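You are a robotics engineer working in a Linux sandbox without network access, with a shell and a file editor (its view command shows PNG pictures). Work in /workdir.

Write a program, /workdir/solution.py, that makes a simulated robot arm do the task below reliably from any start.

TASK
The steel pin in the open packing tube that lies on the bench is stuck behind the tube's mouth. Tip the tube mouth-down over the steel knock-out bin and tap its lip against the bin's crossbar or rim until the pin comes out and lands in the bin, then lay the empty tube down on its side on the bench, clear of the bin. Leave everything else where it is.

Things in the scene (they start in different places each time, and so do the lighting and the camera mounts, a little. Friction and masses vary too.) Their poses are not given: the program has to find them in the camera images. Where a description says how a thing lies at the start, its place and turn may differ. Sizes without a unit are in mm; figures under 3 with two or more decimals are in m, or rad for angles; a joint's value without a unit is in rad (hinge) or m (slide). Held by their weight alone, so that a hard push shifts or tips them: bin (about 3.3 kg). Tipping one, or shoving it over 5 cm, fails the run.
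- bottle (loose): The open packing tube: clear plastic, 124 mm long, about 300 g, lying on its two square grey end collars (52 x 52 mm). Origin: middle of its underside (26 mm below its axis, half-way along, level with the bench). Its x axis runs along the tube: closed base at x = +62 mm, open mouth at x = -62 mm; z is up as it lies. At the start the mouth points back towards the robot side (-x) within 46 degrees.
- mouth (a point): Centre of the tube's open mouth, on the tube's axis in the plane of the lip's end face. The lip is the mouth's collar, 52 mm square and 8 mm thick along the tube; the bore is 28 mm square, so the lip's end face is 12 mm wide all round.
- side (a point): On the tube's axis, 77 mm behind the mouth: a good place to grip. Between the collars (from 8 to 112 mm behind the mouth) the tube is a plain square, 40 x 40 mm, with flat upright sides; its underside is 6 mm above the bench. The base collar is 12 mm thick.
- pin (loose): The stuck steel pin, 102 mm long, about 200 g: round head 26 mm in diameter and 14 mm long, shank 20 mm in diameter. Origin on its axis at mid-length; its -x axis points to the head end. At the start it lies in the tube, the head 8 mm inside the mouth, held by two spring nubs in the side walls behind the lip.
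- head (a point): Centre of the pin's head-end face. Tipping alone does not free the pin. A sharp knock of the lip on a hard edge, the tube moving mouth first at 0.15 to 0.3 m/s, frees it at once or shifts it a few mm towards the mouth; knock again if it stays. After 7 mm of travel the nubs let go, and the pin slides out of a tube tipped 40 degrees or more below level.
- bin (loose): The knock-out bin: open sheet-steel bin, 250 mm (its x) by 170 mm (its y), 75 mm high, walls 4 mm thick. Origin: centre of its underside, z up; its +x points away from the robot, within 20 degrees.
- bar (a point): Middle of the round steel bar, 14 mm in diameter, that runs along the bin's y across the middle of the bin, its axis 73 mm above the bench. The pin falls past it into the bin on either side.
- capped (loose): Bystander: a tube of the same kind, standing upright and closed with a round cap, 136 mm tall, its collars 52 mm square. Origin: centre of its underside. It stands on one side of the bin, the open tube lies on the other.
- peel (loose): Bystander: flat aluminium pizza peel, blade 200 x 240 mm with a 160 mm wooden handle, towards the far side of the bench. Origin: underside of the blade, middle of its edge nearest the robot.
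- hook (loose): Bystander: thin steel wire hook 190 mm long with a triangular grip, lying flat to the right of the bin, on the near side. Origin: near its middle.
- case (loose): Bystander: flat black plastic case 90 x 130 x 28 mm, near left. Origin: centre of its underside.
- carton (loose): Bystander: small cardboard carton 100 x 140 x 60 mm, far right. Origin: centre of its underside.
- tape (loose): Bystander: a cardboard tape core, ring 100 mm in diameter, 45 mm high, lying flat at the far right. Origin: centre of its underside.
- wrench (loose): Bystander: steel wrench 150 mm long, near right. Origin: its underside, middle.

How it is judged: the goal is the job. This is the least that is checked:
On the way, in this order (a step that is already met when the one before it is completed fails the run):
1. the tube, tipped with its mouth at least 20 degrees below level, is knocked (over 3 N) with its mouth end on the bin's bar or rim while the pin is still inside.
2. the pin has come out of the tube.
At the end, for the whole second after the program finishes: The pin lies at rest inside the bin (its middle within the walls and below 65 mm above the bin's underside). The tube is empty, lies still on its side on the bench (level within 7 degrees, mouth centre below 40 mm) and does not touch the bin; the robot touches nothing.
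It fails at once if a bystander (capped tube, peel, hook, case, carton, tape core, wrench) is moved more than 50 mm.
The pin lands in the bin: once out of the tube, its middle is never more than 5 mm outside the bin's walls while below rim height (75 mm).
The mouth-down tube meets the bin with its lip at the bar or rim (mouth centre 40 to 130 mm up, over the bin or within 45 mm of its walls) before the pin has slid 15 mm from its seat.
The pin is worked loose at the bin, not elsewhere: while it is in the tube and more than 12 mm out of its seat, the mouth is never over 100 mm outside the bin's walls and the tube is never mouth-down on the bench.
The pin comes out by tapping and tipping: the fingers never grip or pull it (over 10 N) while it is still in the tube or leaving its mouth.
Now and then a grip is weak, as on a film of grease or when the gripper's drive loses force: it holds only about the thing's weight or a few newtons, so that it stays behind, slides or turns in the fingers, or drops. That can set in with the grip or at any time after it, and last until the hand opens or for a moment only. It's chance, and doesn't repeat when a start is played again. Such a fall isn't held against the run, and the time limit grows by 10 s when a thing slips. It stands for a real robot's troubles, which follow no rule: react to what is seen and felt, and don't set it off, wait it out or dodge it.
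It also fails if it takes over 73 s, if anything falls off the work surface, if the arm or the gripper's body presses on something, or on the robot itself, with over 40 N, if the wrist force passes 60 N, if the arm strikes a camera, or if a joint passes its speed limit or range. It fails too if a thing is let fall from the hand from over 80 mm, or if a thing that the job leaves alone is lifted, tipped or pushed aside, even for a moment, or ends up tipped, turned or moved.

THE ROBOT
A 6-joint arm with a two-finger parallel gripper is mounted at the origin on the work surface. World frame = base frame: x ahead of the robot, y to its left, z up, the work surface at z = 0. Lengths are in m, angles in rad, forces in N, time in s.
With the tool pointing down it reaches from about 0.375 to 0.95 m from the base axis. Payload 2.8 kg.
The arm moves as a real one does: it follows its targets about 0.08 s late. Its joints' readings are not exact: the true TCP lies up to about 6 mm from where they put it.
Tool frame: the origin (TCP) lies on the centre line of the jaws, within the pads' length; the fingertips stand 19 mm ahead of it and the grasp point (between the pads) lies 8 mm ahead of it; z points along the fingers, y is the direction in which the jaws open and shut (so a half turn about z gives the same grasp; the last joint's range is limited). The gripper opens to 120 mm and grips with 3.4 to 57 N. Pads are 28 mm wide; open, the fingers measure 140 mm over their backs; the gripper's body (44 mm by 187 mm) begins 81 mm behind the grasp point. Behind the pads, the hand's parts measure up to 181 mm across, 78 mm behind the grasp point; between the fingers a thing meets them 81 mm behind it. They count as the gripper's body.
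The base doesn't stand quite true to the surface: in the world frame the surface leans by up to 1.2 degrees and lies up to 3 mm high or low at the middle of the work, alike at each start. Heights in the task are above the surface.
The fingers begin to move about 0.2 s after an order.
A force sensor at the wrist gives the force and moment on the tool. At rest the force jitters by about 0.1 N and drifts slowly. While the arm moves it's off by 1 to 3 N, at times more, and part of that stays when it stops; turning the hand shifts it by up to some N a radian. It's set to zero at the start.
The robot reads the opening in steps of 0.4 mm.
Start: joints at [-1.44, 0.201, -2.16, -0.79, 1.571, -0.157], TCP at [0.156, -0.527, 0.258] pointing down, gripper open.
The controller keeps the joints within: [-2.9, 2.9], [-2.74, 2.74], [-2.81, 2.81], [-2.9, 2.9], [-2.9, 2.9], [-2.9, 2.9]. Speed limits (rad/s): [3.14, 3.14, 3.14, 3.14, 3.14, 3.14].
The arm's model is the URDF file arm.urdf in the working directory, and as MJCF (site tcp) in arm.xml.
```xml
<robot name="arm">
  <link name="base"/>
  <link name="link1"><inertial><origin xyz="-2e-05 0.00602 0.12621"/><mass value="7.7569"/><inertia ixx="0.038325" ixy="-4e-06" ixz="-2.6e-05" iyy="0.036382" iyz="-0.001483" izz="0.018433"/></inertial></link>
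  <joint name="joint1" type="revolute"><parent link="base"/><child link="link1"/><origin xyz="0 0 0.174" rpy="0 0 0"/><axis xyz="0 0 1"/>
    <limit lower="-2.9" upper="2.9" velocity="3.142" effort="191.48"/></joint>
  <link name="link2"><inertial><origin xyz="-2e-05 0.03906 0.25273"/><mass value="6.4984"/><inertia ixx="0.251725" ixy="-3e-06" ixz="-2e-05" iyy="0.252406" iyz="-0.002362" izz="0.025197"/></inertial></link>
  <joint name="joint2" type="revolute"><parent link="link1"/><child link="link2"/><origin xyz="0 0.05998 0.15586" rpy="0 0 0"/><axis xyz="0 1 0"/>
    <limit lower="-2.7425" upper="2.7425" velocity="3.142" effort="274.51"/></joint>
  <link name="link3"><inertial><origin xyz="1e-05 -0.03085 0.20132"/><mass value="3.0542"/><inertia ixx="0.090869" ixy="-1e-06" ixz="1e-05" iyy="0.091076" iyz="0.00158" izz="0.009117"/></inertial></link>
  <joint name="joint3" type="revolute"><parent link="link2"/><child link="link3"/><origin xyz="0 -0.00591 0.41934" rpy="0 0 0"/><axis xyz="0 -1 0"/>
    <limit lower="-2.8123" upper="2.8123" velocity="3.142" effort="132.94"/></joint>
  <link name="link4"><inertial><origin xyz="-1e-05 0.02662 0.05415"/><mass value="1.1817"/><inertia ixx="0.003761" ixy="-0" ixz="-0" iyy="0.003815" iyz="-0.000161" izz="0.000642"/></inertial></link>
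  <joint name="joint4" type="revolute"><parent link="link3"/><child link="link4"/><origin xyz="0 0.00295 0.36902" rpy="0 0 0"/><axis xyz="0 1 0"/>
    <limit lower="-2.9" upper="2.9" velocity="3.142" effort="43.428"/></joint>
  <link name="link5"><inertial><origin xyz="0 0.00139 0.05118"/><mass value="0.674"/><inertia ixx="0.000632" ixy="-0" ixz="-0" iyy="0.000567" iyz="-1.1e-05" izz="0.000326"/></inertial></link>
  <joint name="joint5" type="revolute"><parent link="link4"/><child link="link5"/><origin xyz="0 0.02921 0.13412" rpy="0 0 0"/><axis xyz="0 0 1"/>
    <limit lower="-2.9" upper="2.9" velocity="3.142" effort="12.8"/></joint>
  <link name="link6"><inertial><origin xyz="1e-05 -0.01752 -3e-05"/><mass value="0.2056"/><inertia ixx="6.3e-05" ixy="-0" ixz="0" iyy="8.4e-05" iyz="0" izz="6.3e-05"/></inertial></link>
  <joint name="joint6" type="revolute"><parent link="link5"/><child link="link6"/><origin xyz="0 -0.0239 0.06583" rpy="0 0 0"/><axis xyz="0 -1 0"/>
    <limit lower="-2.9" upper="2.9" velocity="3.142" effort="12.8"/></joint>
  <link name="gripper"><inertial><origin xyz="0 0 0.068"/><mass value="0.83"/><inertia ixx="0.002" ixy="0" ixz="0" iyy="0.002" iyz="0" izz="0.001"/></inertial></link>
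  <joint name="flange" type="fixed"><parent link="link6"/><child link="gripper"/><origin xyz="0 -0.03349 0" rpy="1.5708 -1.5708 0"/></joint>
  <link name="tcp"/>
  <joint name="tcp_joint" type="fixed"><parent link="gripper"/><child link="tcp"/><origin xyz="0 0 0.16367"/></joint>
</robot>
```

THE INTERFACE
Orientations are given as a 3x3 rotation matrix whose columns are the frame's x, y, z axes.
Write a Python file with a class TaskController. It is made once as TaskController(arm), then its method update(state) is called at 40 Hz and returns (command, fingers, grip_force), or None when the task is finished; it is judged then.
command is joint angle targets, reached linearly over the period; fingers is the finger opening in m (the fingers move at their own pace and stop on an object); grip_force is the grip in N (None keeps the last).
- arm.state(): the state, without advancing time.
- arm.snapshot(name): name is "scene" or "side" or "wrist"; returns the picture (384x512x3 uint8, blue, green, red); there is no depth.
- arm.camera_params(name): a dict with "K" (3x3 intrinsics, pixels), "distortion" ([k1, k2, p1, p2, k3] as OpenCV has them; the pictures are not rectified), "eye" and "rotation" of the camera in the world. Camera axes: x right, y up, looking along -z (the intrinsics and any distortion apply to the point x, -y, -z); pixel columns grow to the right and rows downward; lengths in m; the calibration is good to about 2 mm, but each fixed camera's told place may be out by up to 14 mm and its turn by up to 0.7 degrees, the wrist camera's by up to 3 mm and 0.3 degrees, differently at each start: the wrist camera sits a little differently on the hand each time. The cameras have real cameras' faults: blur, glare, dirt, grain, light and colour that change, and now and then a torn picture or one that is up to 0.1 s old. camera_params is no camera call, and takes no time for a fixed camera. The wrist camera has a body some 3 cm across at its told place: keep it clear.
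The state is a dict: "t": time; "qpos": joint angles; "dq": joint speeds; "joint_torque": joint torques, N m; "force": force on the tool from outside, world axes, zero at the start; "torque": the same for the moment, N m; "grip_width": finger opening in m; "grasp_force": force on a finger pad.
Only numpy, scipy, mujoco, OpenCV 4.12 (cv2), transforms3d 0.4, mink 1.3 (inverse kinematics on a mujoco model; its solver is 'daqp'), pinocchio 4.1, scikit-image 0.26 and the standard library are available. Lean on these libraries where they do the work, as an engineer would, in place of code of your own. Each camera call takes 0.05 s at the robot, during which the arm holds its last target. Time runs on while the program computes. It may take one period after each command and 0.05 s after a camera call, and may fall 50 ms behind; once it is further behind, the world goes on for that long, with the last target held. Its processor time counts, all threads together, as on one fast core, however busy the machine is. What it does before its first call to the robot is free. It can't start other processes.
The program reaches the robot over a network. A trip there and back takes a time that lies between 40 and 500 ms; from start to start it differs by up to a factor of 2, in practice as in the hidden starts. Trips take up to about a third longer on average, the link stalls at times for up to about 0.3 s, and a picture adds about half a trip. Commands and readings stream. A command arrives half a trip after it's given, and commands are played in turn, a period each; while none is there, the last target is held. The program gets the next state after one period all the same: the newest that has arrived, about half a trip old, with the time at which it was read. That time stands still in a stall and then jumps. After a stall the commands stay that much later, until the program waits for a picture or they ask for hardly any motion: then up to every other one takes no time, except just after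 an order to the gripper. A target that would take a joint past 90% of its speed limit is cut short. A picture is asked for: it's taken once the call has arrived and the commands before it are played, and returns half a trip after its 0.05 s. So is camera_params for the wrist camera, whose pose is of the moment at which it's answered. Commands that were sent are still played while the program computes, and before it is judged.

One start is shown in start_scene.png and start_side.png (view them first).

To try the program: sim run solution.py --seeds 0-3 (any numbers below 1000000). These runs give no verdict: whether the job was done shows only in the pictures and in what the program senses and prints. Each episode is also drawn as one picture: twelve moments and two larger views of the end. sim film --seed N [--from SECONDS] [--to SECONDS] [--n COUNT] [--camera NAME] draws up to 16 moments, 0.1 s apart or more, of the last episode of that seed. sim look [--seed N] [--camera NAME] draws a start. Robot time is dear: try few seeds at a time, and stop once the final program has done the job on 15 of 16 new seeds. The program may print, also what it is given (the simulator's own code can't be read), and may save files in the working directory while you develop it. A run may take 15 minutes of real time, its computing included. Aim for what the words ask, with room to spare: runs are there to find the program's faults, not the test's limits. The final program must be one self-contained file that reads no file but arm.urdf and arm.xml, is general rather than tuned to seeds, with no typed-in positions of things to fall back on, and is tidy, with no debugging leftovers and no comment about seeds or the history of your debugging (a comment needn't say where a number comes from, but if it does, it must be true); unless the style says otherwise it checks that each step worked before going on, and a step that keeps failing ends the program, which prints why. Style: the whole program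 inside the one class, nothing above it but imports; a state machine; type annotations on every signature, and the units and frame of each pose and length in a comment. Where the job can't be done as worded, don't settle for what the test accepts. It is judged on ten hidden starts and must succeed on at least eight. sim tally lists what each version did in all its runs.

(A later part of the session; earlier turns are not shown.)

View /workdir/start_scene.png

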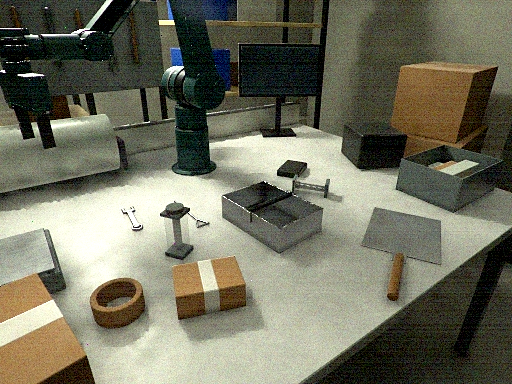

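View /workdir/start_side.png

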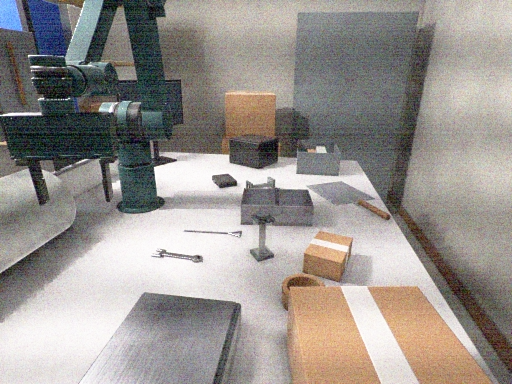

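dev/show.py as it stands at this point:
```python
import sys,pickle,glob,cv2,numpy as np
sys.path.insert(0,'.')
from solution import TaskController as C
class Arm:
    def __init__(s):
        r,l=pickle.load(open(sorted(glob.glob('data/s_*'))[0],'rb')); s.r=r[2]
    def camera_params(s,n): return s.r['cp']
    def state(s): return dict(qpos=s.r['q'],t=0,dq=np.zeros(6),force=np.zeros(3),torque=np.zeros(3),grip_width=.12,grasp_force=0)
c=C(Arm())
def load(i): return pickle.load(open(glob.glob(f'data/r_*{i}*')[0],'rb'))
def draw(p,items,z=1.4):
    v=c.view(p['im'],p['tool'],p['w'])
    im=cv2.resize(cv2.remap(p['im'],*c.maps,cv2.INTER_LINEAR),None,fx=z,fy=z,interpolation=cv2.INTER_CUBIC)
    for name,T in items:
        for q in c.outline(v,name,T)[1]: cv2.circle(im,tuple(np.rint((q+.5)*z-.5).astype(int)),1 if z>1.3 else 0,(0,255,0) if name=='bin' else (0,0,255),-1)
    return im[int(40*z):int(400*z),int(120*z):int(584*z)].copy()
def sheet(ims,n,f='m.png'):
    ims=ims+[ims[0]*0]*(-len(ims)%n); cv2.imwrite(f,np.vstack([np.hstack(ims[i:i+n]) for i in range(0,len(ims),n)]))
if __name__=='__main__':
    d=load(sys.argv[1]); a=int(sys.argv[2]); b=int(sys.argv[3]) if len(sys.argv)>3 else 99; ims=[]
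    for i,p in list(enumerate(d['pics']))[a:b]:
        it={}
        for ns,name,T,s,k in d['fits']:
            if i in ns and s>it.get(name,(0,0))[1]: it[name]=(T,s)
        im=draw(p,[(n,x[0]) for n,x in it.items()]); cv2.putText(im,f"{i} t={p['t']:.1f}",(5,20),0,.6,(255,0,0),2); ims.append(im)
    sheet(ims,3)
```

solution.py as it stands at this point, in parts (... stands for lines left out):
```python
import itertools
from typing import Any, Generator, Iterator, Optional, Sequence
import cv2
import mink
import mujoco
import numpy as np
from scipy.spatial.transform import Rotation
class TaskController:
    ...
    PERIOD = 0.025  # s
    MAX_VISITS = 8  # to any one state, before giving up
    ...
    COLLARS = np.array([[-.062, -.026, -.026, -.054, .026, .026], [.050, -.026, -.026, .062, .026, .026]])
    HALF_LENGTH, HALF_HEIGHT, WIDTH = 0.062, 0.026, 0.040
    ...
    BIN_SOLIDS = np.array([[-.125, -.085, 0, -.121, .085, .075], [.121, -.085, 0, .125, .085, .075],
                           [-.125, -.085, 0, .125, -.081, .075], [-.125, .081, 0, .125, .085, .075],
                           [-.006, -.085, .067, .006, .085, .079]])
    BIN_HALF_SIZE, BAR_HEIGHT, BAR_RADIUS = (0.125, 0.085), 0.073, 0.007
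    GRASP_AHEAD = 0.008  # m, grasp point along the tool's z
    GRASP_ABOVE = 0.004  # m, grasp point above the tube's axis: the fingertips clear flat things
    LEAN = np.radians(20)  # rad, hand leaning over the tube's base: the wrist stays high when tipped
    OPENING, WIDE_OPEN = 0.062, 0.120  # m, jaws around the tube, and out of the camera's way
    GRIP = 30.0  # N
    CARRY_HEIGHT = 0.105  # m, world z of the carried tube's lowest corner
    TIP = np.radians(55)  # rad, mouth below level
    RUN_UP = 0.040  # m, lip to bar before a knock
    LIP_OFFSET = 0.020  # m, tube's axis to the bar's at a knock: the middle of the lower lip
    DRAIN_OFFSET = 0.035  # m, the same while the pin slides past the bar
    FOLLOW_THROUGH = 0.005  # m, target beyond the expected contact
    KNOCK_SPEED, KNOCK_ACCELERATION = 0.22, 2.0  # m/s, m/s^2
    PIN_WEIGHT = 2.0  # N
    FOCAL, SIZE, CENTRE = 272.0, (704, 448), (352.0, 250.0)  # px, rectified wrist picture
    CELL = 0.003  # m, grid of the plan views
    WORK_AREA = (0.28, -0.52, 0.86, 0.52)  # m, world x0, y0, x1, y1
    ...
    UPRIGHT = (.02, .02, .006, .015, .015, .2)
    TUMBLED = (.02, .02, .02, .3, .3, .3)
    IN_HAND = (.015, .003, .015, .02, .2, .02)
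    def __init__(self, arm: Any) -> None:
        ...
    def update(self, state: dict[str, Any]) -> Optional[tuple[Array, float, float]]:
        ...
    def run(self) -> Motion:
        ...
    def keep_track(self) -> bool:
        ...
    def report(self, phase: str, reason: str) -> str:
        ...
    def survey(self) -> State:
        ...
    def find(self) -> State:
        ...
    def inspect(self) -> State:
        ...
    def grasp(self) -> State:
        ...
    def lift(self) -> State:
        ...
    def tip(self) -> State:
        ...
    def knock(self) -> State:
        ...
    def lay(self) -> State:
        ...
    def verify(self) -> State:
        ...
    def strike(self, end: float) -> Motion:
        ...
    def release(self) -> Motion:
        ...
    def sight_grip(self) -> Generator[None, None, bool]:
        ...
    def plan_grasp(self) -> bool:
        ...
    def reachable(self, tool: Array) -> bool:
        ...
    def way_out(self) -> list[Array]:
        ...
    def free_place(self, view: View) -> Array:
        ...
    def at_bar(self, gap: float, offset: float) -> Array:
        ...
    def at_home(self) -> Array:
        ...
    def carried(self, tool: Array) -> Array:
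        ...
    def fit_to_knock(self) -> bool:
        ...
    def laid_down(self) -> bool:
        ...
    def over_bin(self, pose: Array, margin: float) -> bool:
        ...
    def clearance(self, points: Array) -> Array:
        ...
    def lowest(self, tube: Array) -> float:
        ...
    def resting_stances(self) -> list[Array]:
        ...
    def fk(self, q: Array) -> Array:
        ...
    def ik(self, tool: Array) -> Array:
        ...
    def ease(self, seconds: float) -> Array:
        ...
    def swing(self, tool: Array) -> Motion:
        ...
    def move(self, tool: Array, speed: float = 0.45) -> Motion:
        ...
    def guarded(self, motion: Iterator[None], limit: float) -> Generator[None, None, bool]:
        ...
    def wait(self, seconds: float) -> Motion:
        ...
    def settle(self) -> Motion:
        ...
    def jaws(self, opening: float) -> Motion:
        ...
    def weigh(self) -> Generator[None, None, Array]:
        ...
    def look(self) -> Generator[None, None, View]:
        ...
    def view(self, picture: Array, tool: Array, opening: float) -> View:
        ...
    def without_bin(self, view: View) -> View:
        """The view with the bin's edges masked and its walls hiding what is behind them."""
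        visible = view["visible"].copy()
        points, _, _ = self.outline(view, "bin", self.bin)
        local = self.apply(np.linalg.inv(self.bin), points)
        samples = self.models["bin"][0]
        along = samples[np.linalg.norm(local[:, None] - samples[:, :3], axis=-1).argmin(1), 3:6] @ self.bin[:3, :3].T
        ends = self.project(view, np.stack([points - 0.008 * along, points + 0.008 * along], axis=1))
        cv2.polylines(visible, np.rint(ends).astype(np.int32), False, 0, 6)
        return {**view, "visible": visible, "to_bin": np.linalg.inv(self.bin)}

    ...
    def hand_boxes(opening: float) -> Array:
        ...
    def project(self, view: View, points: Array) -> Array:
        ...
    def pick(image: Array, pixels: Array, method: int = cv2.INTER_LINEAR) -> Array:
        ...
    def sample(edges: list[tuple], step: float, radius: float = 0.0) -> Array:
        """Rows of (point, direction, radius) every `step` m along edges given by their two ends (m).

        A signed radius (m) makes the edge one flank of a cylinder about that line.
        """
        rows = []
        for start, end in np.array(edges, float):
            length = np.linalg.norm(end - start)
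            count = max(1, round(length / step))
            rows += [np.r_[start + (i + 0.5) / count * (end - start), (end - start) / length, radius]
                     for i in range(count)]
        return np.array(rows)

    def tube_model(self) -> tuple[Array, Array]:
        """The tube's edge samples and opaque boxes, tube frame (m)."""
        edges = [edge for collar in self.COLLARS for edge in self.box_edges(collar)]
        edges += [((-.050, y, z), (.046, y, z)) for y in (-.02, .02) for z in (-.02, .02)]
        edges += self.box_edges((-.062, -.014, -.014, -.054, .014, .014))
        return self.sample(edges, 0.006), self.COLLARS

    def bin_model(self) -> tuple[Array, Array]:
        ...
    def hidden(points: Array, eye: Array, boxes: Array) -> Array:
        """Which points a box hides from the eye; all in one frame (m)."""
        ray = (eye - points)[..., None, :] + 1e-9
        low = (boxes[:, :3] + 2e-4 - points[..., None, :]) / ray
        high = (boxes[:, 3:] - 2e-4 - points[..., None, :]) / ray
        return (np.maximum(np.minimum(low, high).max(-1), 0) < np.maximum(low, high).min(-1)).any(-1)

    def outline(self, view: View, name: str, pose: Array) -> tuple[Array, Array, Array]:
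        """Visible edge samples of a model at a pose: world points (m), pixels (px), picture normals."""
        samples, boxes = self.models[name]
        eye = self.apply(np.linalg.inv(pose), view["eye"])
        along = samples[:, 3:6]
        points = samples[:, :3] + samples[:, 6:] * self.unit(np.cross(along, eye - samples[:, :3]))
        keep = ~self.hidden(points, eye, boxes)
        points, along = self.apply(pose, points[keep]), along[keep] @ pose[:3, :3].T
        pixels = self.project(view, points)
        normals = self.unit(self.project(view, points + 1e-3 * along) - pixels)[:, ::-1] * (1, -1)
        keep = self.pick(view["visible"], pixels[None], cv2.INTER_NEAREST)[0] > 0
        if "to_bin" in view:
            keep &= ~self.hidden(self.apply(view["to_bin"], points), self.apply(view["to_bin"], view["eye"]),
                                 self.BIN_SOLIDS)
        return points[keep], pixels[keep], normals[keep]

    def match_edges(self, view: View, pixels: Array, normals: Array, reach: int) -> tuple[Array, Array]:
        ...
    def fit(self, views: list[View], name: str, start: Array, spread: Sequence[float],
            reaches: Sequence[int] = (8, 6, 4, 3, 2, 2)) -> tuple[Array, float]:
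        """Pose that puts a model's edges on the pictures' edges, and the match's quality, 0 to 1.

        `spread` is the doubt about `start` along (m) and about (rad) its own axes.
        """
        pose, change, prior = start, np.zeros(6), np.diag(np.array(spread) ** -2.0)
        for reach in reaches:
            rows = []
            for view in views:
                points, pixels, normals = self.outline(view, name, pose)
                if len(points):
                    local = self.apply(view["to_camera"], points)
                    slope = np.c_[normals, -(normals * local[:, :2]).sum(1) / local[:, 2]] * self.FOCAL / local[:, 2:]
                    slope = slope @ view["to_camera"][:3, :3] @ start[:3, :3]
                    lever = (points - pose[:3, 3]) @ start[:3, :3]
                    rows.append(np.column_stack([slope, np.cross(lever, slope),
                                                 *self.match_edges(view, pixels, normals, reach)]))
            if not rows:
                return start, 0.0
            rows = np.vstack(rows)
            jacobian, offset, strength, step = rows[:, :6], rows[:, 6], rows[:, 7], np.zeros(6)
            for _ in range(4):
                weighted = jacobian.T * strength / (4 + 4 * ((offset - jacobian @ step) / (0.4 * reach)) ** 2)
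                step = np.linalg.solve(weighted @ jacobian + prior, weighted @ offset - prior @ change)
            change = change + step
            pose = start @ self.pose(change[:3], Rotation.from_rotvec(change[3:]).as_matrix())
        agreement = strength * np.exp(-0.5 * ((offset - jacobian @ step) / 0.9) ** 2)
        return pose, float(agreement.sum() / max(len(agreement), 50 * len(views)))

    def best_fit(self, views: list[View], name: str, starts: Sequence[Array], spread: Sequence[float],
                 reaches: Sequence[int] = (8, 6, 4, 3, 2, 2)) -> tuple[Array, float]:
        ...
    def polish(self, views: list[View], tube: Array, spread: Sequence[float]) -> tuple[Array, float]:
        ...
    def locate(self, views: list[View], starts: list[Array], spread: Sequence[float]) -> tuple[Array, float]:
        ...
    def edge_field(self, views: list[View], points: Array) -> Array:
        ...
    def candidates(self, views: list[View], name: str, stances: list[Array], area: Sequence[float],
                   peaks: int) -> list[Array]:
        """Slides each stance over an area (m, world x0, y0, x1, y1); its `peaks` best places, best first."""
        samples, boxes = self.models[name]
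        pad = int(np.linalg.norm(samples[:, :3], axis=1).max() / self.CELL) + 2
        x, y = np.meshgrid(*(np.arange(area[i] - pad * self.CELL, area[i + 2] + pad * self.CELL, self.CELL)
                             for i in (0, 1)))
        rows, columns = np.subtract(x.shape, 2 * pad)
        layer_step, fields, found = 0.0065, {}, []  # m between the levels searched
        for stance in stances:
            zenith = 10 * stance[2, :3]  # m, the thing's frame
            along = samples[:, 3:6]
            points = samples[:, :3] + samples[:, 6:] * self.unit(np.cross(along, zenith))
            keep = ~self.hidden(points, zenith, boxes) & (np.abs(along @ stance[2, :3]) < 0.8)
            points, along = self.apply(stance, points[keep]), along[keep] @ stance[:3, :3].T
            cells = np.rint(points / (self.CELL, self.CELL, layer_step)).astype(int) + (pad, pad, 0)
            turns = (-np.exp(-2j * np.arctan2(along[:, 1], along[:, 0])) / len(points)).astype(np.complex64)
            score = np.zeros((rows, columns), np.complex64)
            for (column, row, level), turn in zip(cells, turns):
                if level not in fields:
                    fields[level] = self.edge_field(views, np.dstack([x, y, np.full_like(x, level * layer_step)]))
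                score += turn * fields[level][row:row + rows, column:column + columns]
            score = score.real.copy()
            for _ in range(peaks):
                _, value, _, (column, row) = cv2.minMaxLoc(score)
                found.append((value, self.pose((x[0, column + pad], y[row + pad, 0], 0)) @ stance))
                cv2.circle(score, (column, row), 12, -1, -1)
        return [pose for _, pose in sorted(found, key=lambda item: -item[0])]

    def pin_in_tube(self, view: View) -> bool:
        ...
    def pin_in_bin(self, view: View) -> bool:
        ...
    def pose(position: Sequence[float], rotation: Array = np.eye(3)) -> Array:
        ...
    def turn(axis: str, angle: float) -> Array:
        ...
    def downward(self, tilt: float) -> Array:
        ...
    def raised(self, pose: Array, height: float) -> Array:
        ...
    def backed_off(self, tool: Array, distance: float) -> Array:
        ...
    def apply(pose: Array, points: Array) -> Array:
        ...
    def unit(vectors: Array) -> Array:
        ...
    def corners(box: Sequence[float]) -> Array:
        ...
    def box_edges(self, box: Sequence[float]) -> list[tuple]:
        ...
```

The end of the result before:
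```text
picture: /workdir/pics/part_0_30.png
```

```bash
cd /workdir; python - <<'E'
s=open('solution.py').read()
def rep(a,b):
    global s
    assert s.count(a)==1,(s.count(a),a)
    s=s.replace(a,b)
rep('''"""Rows of (point, direction, radius) every''','''"""Rows of (point, stretch of edge, radius) every''')
rep("(end - start) / length, radius]","(end - start) / count, radius]")
rep('''    def outline(self, view: View, name: str, pose: Array) -> tuple[Array, Array, Array]:
        """Visible edge samples of a model at a pose: world points (m), pixels (px), picture normals."""''','''    def outline(self, view: View, name: str, pose: Array) -> tuple[Array, Array, Array]:
        """Visible edge samples of a model at a pose: world points (m), their pixels and stretches (px)."""''')
rep('''        normals = self.unit(self.project(view, points + 1e-3 * along) - pixels)[:, ::-1] * (1, -1)
''','''        stretches = self.project(view, points + along / 2) - self.project(view, points - along / 2)
''')
rep("return points[keep], pixels[keep], normals[keep]","return points[keep], pixels[keep], stretches[keep]")
a=s.index("        points, _, _ = self.outline(view, \"bin\""); b=s.index("        cv2.polylines")
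s=s[:a]+'''        _, pixels, stretches = self.outline(view, "bin", self.bin)
        ends = np.stack([pixels - stretches / 2, pixels + stretches / 2], axis=1)
'''+s[b:]
rep('''                points, pixels, normals = self.outline(view, name, pose)
                if len(points):
''','''                points, pixels, stretches = self.outline(view, name, pose)
                if len(points):
                    normals = self.unit(stretches)[:, ::-1] * (1, -1)
''')
rep('''*self.match_edges(view, pixels, normals, reach)]))''','''*self.match_edges(view, pixels, normals, reach), np.linalg.norm(stretches, axis=1)]))''')
rep('''            jacobian, offset, strength, step = rows[:, :6], rows[:, 6], rows[:, 7], np.zeros(6)
''','''            jacobian, (offset, strength, length), step = rows[:, :6], rows[:, 6:].T, np.zeros(6)
''')
rep("weighted = jacobian.T * strength / (4 + 4 * ((offset","weighted = jacobian.T * strength * length / 20 / (1 + ((offset")
rep("return pose, float(agreement.sum() / max(len(agreement), 50 * len(views)))","return pose, float(length @ agreement / (length.sum() + 200 * len(views)))")
rep("(np.abs(along @ stance[2, :3]) < 0.8)","(np.abs(self.unit(along) @ stance[2, :3]) < 0.8)")
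rep("return self.sample(edges, 0.006), self.COLLARS","return self.sample(edges, 0.0052), self.COLLARS")
open('solution.py','w').write(s)
E
cat > dev/hand.py <<'E'
import sys,time,itertools; sys.path.insert(0,'dev')
from show import *
from scipy.spatial.transform import Rotation
from multiprocessing import Pool
np.set_printoptions(precision=2,suppress=True,linewidth=200)
def sh(T): return np.round(np.r_[T[:3,3]*1000,Rotation.from_matrix(T[:3,:3]).as_euler('xyz',degrees=True)],0)[[0,2,4]]
def job(f):
    d=pickle.load(open(f,'rb')); out=[]
    for k,p in enumerate(d['pics']):
        if not .035<p['w']<.045: continue
        fs=[x for x in d['fits'] if x[0]==[k] and x[1]=='tube']
        if not fs: continue
        T0=fs[0][2]; v=c.view(p['im'],p['tool'],p['w']); T,q=c.fit([v],'tube',T0,c.IN_HAND);t=time.process_time()
        R=[c.fit([v],'tube',T@c.pose((x+.005,0,z-.004),c.turn('y',a+.1)),c.IN_HAND,(14,8,4,2)) for x,z,a in itertools.product(np.arange(-.036,.037,.012),(-.02,-.01,0,.01),np.radians(range(-45,46,15)))]
        far=lambda U:np.abs(sh(np.linalg.inv(T)@U)).max()>7
        o=max([r for r in R if far(r[0])],key=lambda r:r[1]); n=max([r[1] for r in R if not far(r[0])]+[0])
        out.append(f"{f[-15:-4]} {k} true {q:.2f} refound {n:.2f} other {o[1]:.2f} {sh(np.linalg.inv(T)@o[0])} {time.process_time()-t:.1f}s"+(' <<<' if o[1]>q else ''))
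    return out
if __name__=='__main__':
    with Pool(4) as P:
        for o in P.map(job,sorted(glob.glob('data/r_*'))[2:]): print('\n'.join(o))
E
OMP_NUM_THREADS=1 python dev/hand.py; OMP_NUM_THREADS=1 python dev/off.py
```

```text
08.3_1.2160 5 true 0.36 refound 0.34 other 0.45 [-12. -11. -51.] 0.5s <<<
08.3_1.2160 6 true 0.41 refound 0.41 other 0.42 [-13. -12. -52.] 0.5s <<<
08.3_1.2160 7 true 0.32 refound 0.31 other 0.34 [-11.  26.  34.] 0.4s <<<
08.3_1.2160 8 true 0.36 refound 0.36 other 0.36 [-11.  26.  34.] 0.4s
08.3_1.2160 9 true 0.47 refound 0.47 other 0.49 [-13. -11. -51.] 0.4s <<<
08.3_1.2180 5 true 0.31 refound 0.31 other 0.30 [ 4. 10.  3.] 0.4s
08.3_1.2180 6 true 0.32 refound 0.32 other 0.31 [-10.  31.  38.] 0.4s
08.3_1.2180 7 true 0.38 refound 0.39 other 0.32 [ -5.   1. -41.] 0.4s
08.3_1.2180 8 true 0.44 refound 0.44 other 0.40 [-49. -56. -51.] 0.4s
08.3_1.2180 9 true 0.35 refound 0.36 other 0.30 [-2.  8.  7.] 0.4s
08.4_1.2062 5 true 0.38 refound 0.38 other 0.30 [-19.  14.  33.] 0.5s
08.4_1.2062 6 true 0.42 refound 0.42 other 0.33 [-20.  18.  38.] 0.5s
08.4_1.2062 7 true 0.32 refound 0.32 other 0.28 [-12.  25.  32.] 0.4s
08.4_1.2062 8 true 0.36 refound 0.36 other 0.35 [-10.  32.  39.] 0.4s
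08.4_1.2062 9 true 0.46 refound 0.46 other 0.36 [ 15.  -3. -39.] 0.4s
08.4_1.2333 5 true 0.37 refound 0.36 other 0.31 [-22.  16.  38.] 0.4s
08.4_1.2333 6 true 0.39 refound 0.40 other 0.28 [-22.  16.  39.] 0.4s
08.4_1.2333 7 true 0.34 refound 0.35 other 0.27 [ -5.   8. -36.] 0.4s
08.4_1.2333 8 true 0.35 refound 0.35 other 0.26 [  8. -13. -35.] 0.4s
08.4_1.2333 9 true 0.39 refound 0.40 other 0.32 [-27.  12.  40.] 0.4s
08.4_1.2333 10 true 0.45 refound 0.45 other 0.35 [-17.  23.  39.] 0.5s
32.8_1.2293 5 true 0.31 refound 0.31 other 0.24 [ 1.  1. -9.] 0.5s
32.8_1.2293 6 true 0.29 refound 0.30 other 0.28 [ 4. 10.  3.] 0.4s
32.8_1.2293 7 true 0.37 refound 0.37 other 0.33 [-26.   8.  35.] 0.4s
32.8_1.2293 8 true 0.43 refound 0.44 other 0.35 [-24.  11.  35.] 0.4s
32.8_1.2293 9 true 0.35 refound 0.34 other 0.33 [-10.  31.  39.] 0.4s
34.2_1.2120 5 true 0.33 refound 0.33 other 0.31 [ 5. 11.  4.] 0.5s
34.2_1.2120 6 true 0.34 refound 0.34 other 0.32 [ 5. 11.  4.] 0.4s
34.2_1.2120 7 true 0.41 refound 0.42 other 0.33 [-26.   8.  34.] 0.5s
34.2_1.2120 8 true 0.46 refound 0.46 other 0.36 [-24.  10.  34.] 0.4s
34.2_1.2120 9 true 0.39 refound 0.39 other 0.41 [-15. -14. -51.] 0.4s <<<
35.0_1.2394 5 true 0.35 refound 0.35 other 0.30 [-25.  13.  39.] 0.5s
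35.0_1.2394 6 true 0.38 refound 0.39 other 0.38 [-13. -11. -51.] 0.4s
35.0_1.2394 7 true 0.32 refound 0.32 other 0.24 [ 1. -0. -9.] 0.4s
35.0_1.2394 8 true 0.36 refound 0.36 other 0.30 [-28.  11.  40.] 0.4s
35.0_1.2394 9 true 0.45 refound 0.45 other 0.48 [-12. -10. -51.] 0.4s <<<
37.5_1.2299 5 true 0.38 refound 0.37 other 0.31 [-18.  28.  52.] 0.4s
37.5_1.2299 6 true 0.44 refound 0.44 other 0.36 [-24.  14.  39.] 0.4s
37.5_1.2299 7 true 0.28 refound 0.28 other 0.30 [ -5.   8. -36.] 0.4s <<<
37.5_1.2299 8 true 0.29 refound 0.29 other 0.31 [ -3.  12. -36.] 0.4s <<<
37.5_1.2299 9 true 0.32 refound 0.32 other 0.31 [-10.  28.  34.] 0.4s
37.5_1.2299 10 true 0.51 refound 0.51 other 0.35 [-22.  16.  39.] 0.5s
69.9_1.2118 5 true 0.30 refound 0.31 other 0.24 [ 2.  3. -9.] 0.5s
69.9_1.2118 6 true 0.31 refound 0.31 other 0.30 [-11.  30.  39.] 0.5s
69.9_1.2211 5 true 0.36 refound 0.35 other 0.30 [  4. -12. -55.] 0.4s
69.9_1.2211 6 true 0.35 refound 0.35 other 0.27 [-29.  -0.  30.] 0.4s
69.9_1.2233 10 true 0.41 refound 0.41 other 0.29 [-26.   6.  33.] 0.5s
69.9_1.2233 11 true 0.38 refound 0.39 other 0.39 [  3. -15. -56.] 0.5s <<<
69.9_1.2233 12 true 0.32 refound 0.32 other 0.33 [ 4. 10.  4.] 0.4s <<<
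70.0_1.2145 5 true 0.31 refound 0.31 other 0.36 [  3. -14. -56.] 0.4s <<<
70.0_1.2145 6 true 0.29 refound 0.30 other 0.31 [  5. -15. -58.] 0.4s <<<
70.0_1.2145 7 true 0.37 refound 0.37 other 0.36 [ -5.   6. -38.] 0.4s
85.5_1.2263 5 true 0.40 refound 0.38 other 0.36 [-23.  11.  33.] 0.5s
85.5_1.2263 6 true 0.41 refound 0.41 other 0.40 [-19.  19.  38.] 0.4s
85.5_1.2263 7 true 0.37 refound 0.37 other 0.30 [-26.   8.  35.] 0.4s
85.5_1.2263 8 true 0.35 refound 0.35 other 0.30 [-27.   7.  35.] 0.4s
85.5_1.2263 9 true 0.39 refound 0.39 other 0.31 [-28.   6.  35.] 0.4s
86.1_1.2172 5 true 0.28 refound 0.28 other 0.26 [ -4. -10.  -4.] 0.4s
86.1_1.2172 6 true 0.31 refound 0.31 other 0.28 [-11.  25.  33.] 0.5s
86.1_1.2172 7 true 0.42 refound 0.43 other 0.37 [-25.  10.  35.] 0.4s
86.1_1.2172 8 true 0.47 refound 0.47 other 0.38 [-27.   6.  34.] 0.4s
88.5_1.2232 5 true 0.32 refound 0.33 other 0.32 [-13. -11. -51.] 0.5s
88.5_1.2232 6 true 0.33 refound 0.34 other 0.31 [-17.  22.  38.] 0.5s
88.5_1.2232 7 true 0.31 refound 0.31 other 0.28 [ -5.   8. -36.] 0.5s
88.5_1.2232 8 true 0.30 refound 0.31 other 0.27 [ -4.   9. -37.] 0.4s
88.5_1.2232 9 true 0.35 refound 0.35 other 0.30 [-12.  13. -37.] 0.4s
88.5_1.2232 10 true 0.39 refound 0.39 other 0.38 [-21. -14. -48.] 0.5s
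93.3_1.2343 5 true 0.32 refound 0.32 other 0.23 [-23.  15.  39.] 0.5s
93.3_1.2343 6 true 0.33 refound 0.33 other 0.27 [  5. -11. -56.] 0.5s
93.3_1.2343 7 true 0.37 refound 0.37 other 0.36 [ -4.   8. -37.] 0.5s
93.3_1.2343 8 true 0.23 refound 0.24 other 0.34 [  0.  -2. -10.] 0.5s <<<
93.3_1.2343 9 true 0.11 refound 0.17 other 0.39 [ -3.  -3. -21.] 0.4s <<<
30.0_1.2233 5 true 0.41 refound 0.41 other 0.30 [-21.  13.  34.] 0.4s
30.0_1.2233 11 true 0.23 refound 0.32 other 0.24 [ -9. -29. -41.] 0.4s <<<
30.0_1.2233 12 true 0.32 refound 0.23 other 0.40 [-35. -20.  -6.] 0.5s <<<
30.0_1.2233 16 true 0.10 refound 0.12 other 0.26 [-36. -42.  48.] 0.4s <<<
30.0_1.2233 17 true 0.23 refound 0.24 other 0.30 [ 10. -26. -13.] 0.4s <<<
30.0_1.2233 21 true 0.27 refound 0.30 other 0.30 [-0. 21. 33.] 0.5s <<<
30.1_1.2118 5 true 0.32 refound 0.33 other 0.31 [-12.  28.  38.] 0.4s
30.1_1.2118 6 true 0.39 refound 0.40 other 0.41 [  3. -15. -56.] 0.4s <<<
30.1_1.2118 7 true 0.45 refound 0.45 other 0.39 [ -6.  10. -34.] 0.4s
30.1_1.2263 5 true 0.42 refound 0.42 other 0.39 [-21.  15.  37.] 0.5s
30.1_1.2263 6 true 0.36 refound 0.36 other 0.29 [-24.  10.  34.] 0.4s
30.1_1.2263 15 true 0.26 refound 0.36 other 0.36 [-25.  -5. -30.] 0.5s <<<
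30.1_1.2263 16 true 0.33 refound 0.34 other 0.37 [12.  8.  0.] 0.4s <<<
30.1_1.2263 23 true 0.41 refound 0.40 other 0.33 [-25.  11.  38.] 0.5s
30.1_1.2263 24 true 0.42 refound 0.42 other 0.33 [-23.  12.  35.] 0.4s
30.1_1.2263 25 true 0.41 refound 0.41 other 0.34 [-25.   9.  35.] 0.4s
30.7_1.2158 5 true 0.35 refound 0.35 other 0.29 [-11.  29.  39.] 0.4s
30.7_1.2158 11 true 0.33 refound 0.33 other 0.31 [-33.  10.  43.] 0.4s
30.7_1.2158 12 true 0.39 refound 0.39 other 0.30 [ 2. -0. -9.] 0.4s
30.7_1.2158 13 true 0.37 refound 0.37 other 0.35 [ 15.  -7. -37.] 0.4s
30.7_1.2158 14 true 0.38 refound 0.39 other 0.34 [ 15.  -7. -37.] 0.4s
30.7_1.2158 15 true 0.39 refound 0.40 other 0.35 [ 15.  -7. -36.] 0.4s
30.7_1.2158 16 true 0.38 refound 0.38 other 0.35 [ 15.  -7. -36.] 0.4s
30.7_1.2158 17 true 0.37 refound 0.37 other 0.34 [ 15.  -7. -36.] 0.4s
30.7_1.2158 18 true 0.39 refound 0.39 other 0.32 [ 15.  -7. -37.] 0.4s
1_1.2189.pkl [491.4  -0.4  -1.    1.3   0.3  18.4] 0.38 rank 0 [ 0.7 -0.   0.4 -0.1  0.4 -0.1] 0.28 other 0.15 close 0.37 [-0.2  1.1] True [  4.7   0.   11.5 180.   20.    0. ] 0.19 0.69 0.03 True
2_1.2166.pkl [501.2  61.    4.7   0.7   0.2  -4.6] 0.33 rank 0 [ 0.9  1.4 -1.4 -0.7 -0.3  0.8] 0.25 other 0.18 close 0.30 [-0.1 -1. ] True [  4.7   0.   11.5 180.   20.    0. ] 0.19 0.68 0.02 True
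3_1.2160.pkl [593.   65.6  -1.4   1.1   0.3 -13.7] 0.38 rank 2 [ 2.9  1.5 -8.3 -0.   0.2 -0.1] 0.27 other 0.16 close 0.34 [-0.2  3.1] True [  4.7   0.   11.5 180.   20.    0. ] 0.18 0.70 0.03 True
3_1.2180.pkl [483.2  10.8  -0.2   0.7   1.  -12.5] 0.37 rank 0 [ 0.8 -2.3 -6.5 -1.  -0.3  1.1] 0.25 other 0.16 close 0.30 [ 0.1 -5.2] True [  4.7   0.   11.5 180.   20.    0. ] 0.18 0.70 0.03 True
4_1.2062.pkl [605.9  23.3  -2.6  -0.2   0.5 -18.5] 0.35 rank 0 [ 1.  -1.5 -6.3 -0.5  0.1  0.1] 0.27 other 0.19 close 0.36 [-4.1 -5. ] True [  4.7   0.   11.5 180.   20.    0. ] 0.19 0.69 0.03 True
4_1.2333.pkl [526.3  -2.   -1.6   0.8  -0.5  -9.4] 0.38 rank 0 [ 2.3 -1.1 -4.7  0.4 -0.6  0.7] 0.27 other 0.19 close 0.36 [0.1 3.1] True [  4.7   0.   11.5 180.   20.    0. ] 0.19 0.70 0.03 True
8_1.2293.pkl [657.2  54.1  -0.4   0.8  -0.5  14.7] 0.40 rank 0 [ 1.4  1.8 -2.6 -1.1  0.1  0.3] 0.28 other 0.17 close 0.33 [ 0.  -5.1] True [  4.7   0.   11.5 180.   20.    0. ] 0.19 0.69 0.03 True
2_1.2120.pkl [661.5  38.6  -0.7   0.8  -0.  -18.3] 0.36 rank 0 [-1.2  1.5 -0.2 -1.2  0.   0.3] 0.27 other 0.16 close 0.30 [ 0.5 -1. ] True [  4.7   0.   11.5 180.   20.    0. ] 0.19 0.68 0.03 True
0_1.2394.pkl [607.9  42.7  -0.5   0.6   0.1  -5.8] 0.39 rank 0 [ 0.7  0.3 -2.  -0.2 -0.1 -0.2] 0.29 other 0.15 close 0.32 [-4.3 -5. ] True [  4.7   0.   11.5 180.   20.    0. ] 0.19 0.72 0.03 True
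5_1.2299.pkl [674.5 -86.   -0.1   0.7   0.   -5.3] 0.32 rank 0 [ 2.3 -1.6  2.  -1.7 -0.6 -0.2] 0.26 other 0.16 close 0.35 [-3.6 10.9] True [  4.7   0.   11.5 180.   20.    0. ] 0.19 0.69 0.03 True
9_1.2118.pkl [608.9 -22.2  -1.4   0.6   0.2 -16.1] 0.42 rank 0 [ 0.8  1.2 -2.3 -0.4  0.1  0.3] 0.28 other 0.15 close 0.34 [0.1 9. ] True [  4.7   0.   11.5 180.   20.    0. ] 0.19 0.71 0.03 True
9_1.2211.pkl [652.2 -44.4  -3.2   0.8  -0.1   6.7] 0.40 rank 0 [ 2.1  0.8 -1.5 -1.1  0.2 -0.6] 0.29 other 0.18 close 0.37 [-0. -1.] True [  4.7   0.   11.5 180.   20.    0. ] 0.20 0.66 0.03 True
9_1.2233.pkl [641.5 -17.6   1.5  -0.5   0.3   1.2] 0.35 rank 0 [ 2.   1.5 -1.7 -1.1  0.1 -0.2] 0.28 other 0.18 close 0.33 [-0.1 -1.1] True [  4.7   0.   11.5 180.   20.    0. ] 0.21 0.71 0.03 True
0_1.2145.pkl [549.9 145.7   0.8   0.5   0.2 -15.3] 0.39 rank 0 [-0.7 -2.3 -3.6  0.1  0.1  1. ] 0.27 other 0.15 close 0.28 [ 0.7 -1. ] True [  4.7   0.   11.5 180.   20.    0. ] 0.20 0.73 0.03 True
5_1.2263.pkl [599.6  73.4  -3.3   1.1  -0.2   0.6] 0.31 rank 1 [-0.4  1.8 -2.5 -0.  -0.   0.9] 0.21 other 0.13 close 0.29 [-0.  -0.9] True [  4.7   0.   11.5 180.   20.    0. ] 0.21 0.76 0.03 True
1_1.2172.pkl [462.  -25.1   0.2   0.   -0.2  -4.8] 0.38 rank 0 [ 2.3 -0.8 -9.3 -0.5  0.5 -0.3] 0.24 other 0.14 close 0.33 [-0. -5.] True [  4.7   0.   11.5 180.   20.    0. ] 0.21 0.73 0.03 True
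5_1.2232.pkl [598.6 -40.    1.1   0.7   0.6   8.6] 0.29 rank 0 [ 0.7  1.5 -5.2 -0.5 -0.7  0.7] 0.23 other 0.16 close 0.32 [-0. -1.] True [  4.7   0.   11.5 180.   20.    0. ] 0.20 0.74 0.03 True
3_1.2343.pkl [613.6  73.6  -2.    0.5  -0.2  -6.6] 0.36 rank 0 [ 2.  -1.  -4.2 -0.   0.1 -0. ] 0.27 other 0.16 close 0.31 [0. 9.] True [  4.7   0.   11.5 180.   20.    0. ] 0.20 0.73 0.03 True
```

```bash
cd /workdir; cat > dev/hand.py <<'E'
import sys,time,itertools; sys.path.insert(0,'dev')
from show import *
from scipy.spatial.transform import Rotation
from multiprocessing import Pool
np.set_printoptions(precision=2,suppress=True,linewidth=200)
def sh(T): return np.round(np.r_[T[:3,3]*1000,Rotation.from_matrix(T[:3,:3]).as_euler('xyz',degrees=True)],0)[[0,2,4]]
def ev(v,T,q):
    L=np.linalg.norm(c.outline(v,'tube',T)[2],axis=1).sum(); return (q*(L+200)-.15*L)
def ok(v,T):
    H=np.linalg.inv(T)@v['tool']; g=c.apply(H,np.array([0,0,.008])); lean=np.arctan2(-H[0,2],-H[2,2])
    top=g[0]+(.022-g[2])*np.tan(lean)
    return -.022<g[2]<.028 and abs(top+.002)+.014/np.cos(lean)<.057 and abs(g[0])<.042
def job(f):
    d=pickle.load(open(f,'rb')); out=[]
    for k,p in enumerate(d['pics']):
        if not .035<p['w']<.045: continue
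        fs=[x for x in d['fits'] if x[0]==[k] and x[1]=='tube']
        if not fs: continue
        T0=fs[0][2]; v=c.view(p['im'],p['tool'],p['w']); T,q=c.fit([v],'tube',T0,c.IN_HAND);t=time.process_time()
        R=[c.fit([v],'tube',T@c.pose((x+.005,0,z-.004),c.turn('y',a+.1)),c.IN_HAND,(14,8,4,2)) for x,z,a in itertools.product(np.arange(-.036,.037,.012),(-.02,-.01,0,.01),np.radians(range(-45,46,15)))]
        R=[(U,ev(v,U,s),s) for U,s in R if ok(v,U)]; e=ev(v,T,q)
        far=lambda U:np.abs(sh(np.linalg.inv(T)@U)).max()>7
        o=max([r for r in R if far(r[0])],key=lambda r:r[1]); n=max([r[1] for r in R if not far(r[0])]+[0])
        out.append((o[1]/max(e,1),f"{f[-15:-4]} {k} true {e:.0f} {q:.2f} refound {n:.0f} other {o[1]:.0f} {o[2]:.2f} {sh(np.linalg.inv(T)@o[0])}"))
    return out
if __name__=='__main__':
    with Pool(4) as P: A=sum(P.map(job,sorted(glob.glob('data/r_*'))[2:]),[])
    A.sort(reverse=True); print(len(A),np.median([a[0] for a in A]))
    for a in A[:28]: print(round(a[0],2),a[1])
E
OMP_NUM_THREADS=1 python dev/hand.py
```

```text
97 0.6404089855652917
240.35 93.3_1.2343 9 true -5 0.11 refound 50 other 240 0.39 [ -3.  -2. -21.]
104.06 30.0_1.2233 16 true -17 0.10 refound 1 other 104 0.24 [-3.  4. 31.]
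1.95 93.3_1.2343 8 true 108 0.23 refound 118 other 211 0.34 [  0.  -2. -10.]
1.55 30.1_1.2263 16 true 139 0.33 refound 146 other 215 0.33 [ 44.   3. -44.]
1.36 30.0_1.2233 17 true 85 0.23 refound 93 other 115 0.26 [ 15.   6. -13.]
1.34 30.1_1.2263 15 true 147 0.26 refound 265 other 196 0.29 [ -1. -13.  -8.]
1.05 69.9_1.2233 12 true 187 0.32 refound 185 other 196 0.33 [ 4. 10.  4.]
1.03 30.0_1.2233 11 true 96 0.23 refound 172 other 99 0.24 [-22. -26. -10.]
1.01 30.0_1.2233 21 true 143 0.27 refound 173 other 144 0.27 [-1. -5. 10.]
0.96 08.3_1.2180 5 true 177 0.31 refound 174 other 170 0.30 [ 4. 10.  3.]
0.94 34.2_1.2120 5 true 208 0.33 refound 209 other 196 0.31 [ 5. 11.  4.]
0.93 34.2_1.2120 6 true 215 0.34 refound 217 other 199 0.32 [ 5. 11.  4.]
0.92 37.5_1.2299 7 true 151 0.28 refound 147 other 139 0.27 [3. 8. 2.]
0.89 08.3_1.2180 6 true 185 0.32 refound 185 other 166 0.30 [ 4. 10.  3.]
0.89 32.8_1.2293 6 true 162 0.29 refound 166 other 145 0.28 [ 4. 10.  3.]
0.89 86.1_1.2172 5 true 153 0.28 refound 155 other 137 0.26 [ -4. -10.  -4.]
0.88 37.5_1.2299 9 true 185 0.32 refound 184 other 163 0.30 [4. 9. 3.]
0.87 30.0_1.2233 12 true 155 0.32 refound 72 other 135 0.27 [-3. 22. 45.]
0.87 30.7_1.2158 13 true 204 0.37 refound 208 other 177 0.35 [ 15.  -7. -37.]
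0.81 30.7_1.2158 16 true 215 0.38 refound 217 other 174 0.35 [ 15.  -7. -36.]
0.81 30.7_1.2158 17 true 212 0.37 refound 210 other 172 0.34 [ 15.  -7. -36.]
0.8 08.3_1.2160 7 true 189 0.32 refound 181 other 152 0.28 [  0.  -3. -10.]
0.78 30.7_1.2158 14 true 214 0.38 refound 222 other 167 0.34 [ 15.  -7. -37.]
0.77 30.7_1.2158 15 true 226 0.39 refound 227 other 174 0.35 [ 15.  -7. -36.]
0.76 70.0_1.2145 6 true 165 0.29 refound 168 other 126 0.29 [-29.  -2.  29.]
0.74 08.3_1.2160 5 true 231 0.36 refound 217 other 171 0.38 [-26.   8.  34.]
0.73 35.0_1.2394 8 true 219 0.36 refound 223 other 160 0.24 [44. 13.  9.]
0.71 08.3_1.2180 9 true 217 0.35 refound 219 other 153 0.30 [-2.  8.  7.]
```

```bash
cd /workdir; python - <<'E'
s=open('solution.py').read()
s=s.replace("return pose, float(length @ agreement / (length.sum() + 200 * len(views)))","return pose, float(length @ (agreement - 0.15) / len(views))")
open('solution.py','w').write(s)
E
OMP_NUM_THREADS=1 python dev/off.py | cut -c1-150; cat > dev/fnd.py <<'E'
import sys,time,itertools; sys.path.insert(0,'dev')
from show import *
from scipy.spatial.transform import Rotation
np.set_printoptions(precision=2,suppress=True,linewidth=200)
def sh(T): return np.round(np.r_[T[:3,3]*1000,Rotation.from_matrix(T[:3,:3]).as_euler('xyz',degrees=True)],1)
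d=load('69.9_1.2233');V=lambda k:c.view(d['pics'][k]['im'],d['pics'][k]['tool'],d['pics'][k]['w'])
print('decoy',c.polish([V(3),V(4)],c.pose((.292,.232,.026),c.turn('z',.2)),c.UPRIGHT)[1])
ims=[]
for i,k,xy in (('30.0_1.2233',6,(.69,0)),('30.1_1.2263',7,(.66,.07)),('30.1_1.2263',10,(.56,.1)),('30.1_1.2263',18,(.5,-.39)),('30.1_1.2118',8,(.66,-.04)),('30.7_1.2158',6,(.52,.18))):
    d=load(i); vs=[V(j) for j in range(k,k+3)]
    c.bin=[x for x in d['fits'] if x[1]=='bin' and x[0][0]==k][0][2]; B,qb=c.fit(vs,'bin',c.bin,(.01,.01,.001,.003,.003,.05))
    vs=[c.without_bin(v) for v in vs];x,y=xy;t=time.process_time()
    S=c.candidates(vs,'tube',c.resting_stances(),(x-.15,y-.15,x+.15,y+.15),1);t1=time.process_time()
    T,q=c.locate(vs,S[:40],c.TUMBLED);t2=time.process_time()
    U,q2=c.polish(vs,T@c.pose((0,0,0),c.turn('z',np.pi)),c.TUMBLED)
    o=c.locate(vs,[s for s in S[:60] if np.linalg.norm(s[:3,3]-T[:3,3])>.04] or S[-5:],c.TUMBLED)
    print(i,k,round(qb),sh(T),round(q),'flip',round(q2),'other',sh(o[0]),round(o[1]),'rank',[np.linalg.norm(s[:3,3]-T[:3,3])<.02 for s in S].index(True),f'{t1-t:.1f} {t2-t1:.1f}')
    ims.append(draw(d['pics'][k],[('tube',T if q>q2 else U)],1.35))
sheet(ims,3)
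E
OMP_NUM_THREADS=1 python dev/fnd.py
```

View /workdir/m.png

```text
1_1.2189.pkl [491.4  -0.4  -1.    1.3   0.3  18.4] 451.88 rank 0 [ 0.7 -0.   0.4 -0.1  0.4 -0.1] 127.23 other 29.69 close 268.21 [-0.2  1.1] True [  4
2_1.2166.pkl [501.2  61.    4.7   0.7   0.2  -4.6] 376.55 rank 0 [ 0.9  1.4 -1.4 -0.7 -0.3  0.8] 106.42 other 45.77 close 197.43 [-0.1 -1. ] True [  4
3_1.2160.pkl [593.   65.6  -1.4   1.1   0.3 -13.7] 510.24 rank 2 [ 2.9  1.5 -8.3 -0.   0.2 -0.1] 121.96 other 35.02 close 229.13 [-0.2  3.1] True [  4
3_1.2180.pkl [483.2  10.8  -0.2   0.7   1.  -12.5] 429.99 rank 0 [ 0.8 -2.3 -6.5 -1.  -0.3  1.1] 109.41 other 33.95 close 194.99 [ 0.1 -5.2] True [  4
4_1.2062.pkl [605.9  23.3  -2.6  -0.2   0.5 -18.5] 461.20 rank 0 [ 1.  -1.5 -6.4 -0.4  0.1  0.2] 119.33 other 55.45 close 251.01 [-4.1 -5. ] True [  4
4_1.2333.pkl [526.4  -2.   -1.7   0.8  -0.6  -9.4] 479.37 rank 0 [ 2.3 -1.1 -4.7  0.4 -0.6  0.7] 118.69 other 54.59 close 259.27 [0.1 3.1] True [  4.7
8_1.2293.pkl [657.2  54.1  -0.4   0.8  -0.5  14.7] 561.63 rank 0 [ 1.4  1.8 -2.6 -1.1  0.1  0.3] 121.92 other 49.79 close 225.97 [ 0.  -5.1] True [  4
2_1.2120.pkl [661.5  38.6  -0.7   0.8  -0.  -18.3] 462.28 rank 0 [-1.2  1.5 -0.2 -1.2  0.   0.3] 113.86 other 33.10 close 194.61 [ 0.5 -1. ] True [  4
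0_1.2394.pkl [607.9  42.7  -0.5   0.6   0.1  -5.8] 543.62 rank 0 [ 0.7  0.3 -2.  -0.2 -0.1 -0.2] 136.29 other 28.58 close 215.51 [-4.3 -5. ] True [  4
5_1.2299.pkl [674.5 -86.   -0.1   0.7   0.   -5.3] 368.20 rank 0 [ 2.3 -1.6  2.  -1.7 -0.6 -0.2] 99.27 other 34.92 close 251.26 [-3.6 10.9] True [  4.
9_1.2118.pkl [608.9 -22.2  -1.4   0.6   0.2 -16.1] 603.49 rank 0 [ 0.8  1.2 -2.3 -0.4  0.1  0.3] 132.66 other 29.36 close 237.75 [0.1 9. ] True [  4.7
9_1.2211.pkl [652.3 -44.4  -3.    0.9  -0.2   6.6] 552.14 rank 0 [ 2.1  0.8 -1.5 -1.1  0.2 -0.6] 115.72 other 41.40 close 267.78 [-0. -1.] True [  4.7
9_1.2233.pkl [641.5 -17.6   1.5  -0.5   0.3   1.2] 459.14 rank 0 [ 2.   1.5 -1.6 -1.1  0.2 -0.3] 118.34 other 42.69 close 223.00 [-0.1 -1.1] True [  4
0_1.2145.pkl [549.9 145.7   0.8   0.5   0.2 -15.3] 523.49 rank 0 [-0.7 -2.3 -3.6  0.1  0.1  1. ] 119.19 other 26.49 close 171.97 [ 0.7 -1. ] True [  4
5_1.2263.pkl [599.6  73.4  -3.3   1.1  -0.2   0.6] 357.49 rank 1 [-0.4  1.9 -2.4 -0.  -0.   0.9] 72.04 other 13.32 close 182.11 [-0.  -0.9] True [  4.
1_1.2172.pkl [462.  -25.1   0.2   0.   -0.2  -4.8] 444.41 rank 0 [ 2.3 -0.8 -9.3 -0.5  0.5 -0.3] 102.82 other 23.70 close 226.08 [-0. -5.] True [  4.7
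5_1.2232.pkl [598.6 -40.    1.1   0.7   0.6   8.6] 334.18 rank 0 [ 0.7  1.3 -4.9 -0.5 -0.6  0.9] 92.44 other 36.37 close 209.23 [-0. -1.] True [  4.7 
3_1.2343.pkl [613.6  73.6  -2.    0.5  -0.2  -6.6] 486.45 rank 0 [ 2.  -1.  -4.2 -0.   0.1 -0. ] 115.84 other 34.66 close 200.57 [0. 9.] True [  4.7  
decoy 79.56375212720371
30.0_1.2233 6 587 [700.7   3.3  67.5  83.7 -87.8 -64.4] 121 flip 145 other [590.2  -7.3  34.4   4.9   4.9  91.1] 18 rank 0 0.5 0.6
30.1_1.2263 7 470 [672.9  82.7  94.1  -1.9  -1.9   2.2] 92 flip 85 other [665.4  97.   48.2  -9.6 -12.    2. ] 37 rank 1 0.5 0.6
30.1_1.2263 10 457 [649.8  54.9 107.9   2.6  -2.    1.2] 26 flip 18 other [622.8  91.9  67.5  34.5 -89.1 -29.7] 24 rank 2 0.4 0.6
30.1_1.2263 18 8 [ 540.1 -415.8   21.6   -0.9    0.3  142.5] 75 flip 123 other [ 365.  -260.3   61.3   -1.   -46.2  -55.8] 26 rank 10 0.4 0.6
30.1_1.2118 8 657 [663.3 -87.9  63.3   0.7 -38.9 -37.3] 180 flip 146 other [559.4  20.9  98.6   3.9  -4.1 164.2] 58 rank 3 0.4 0.6
30.7_1.2158 6 596 [545.3 172.4  29.5   1.   -0.7  21. ] 121 flip 91 other [ 437.   141.8   75.4  -27.4  -49.8 -154.8] 26 rank 1 0.4 0.6
```

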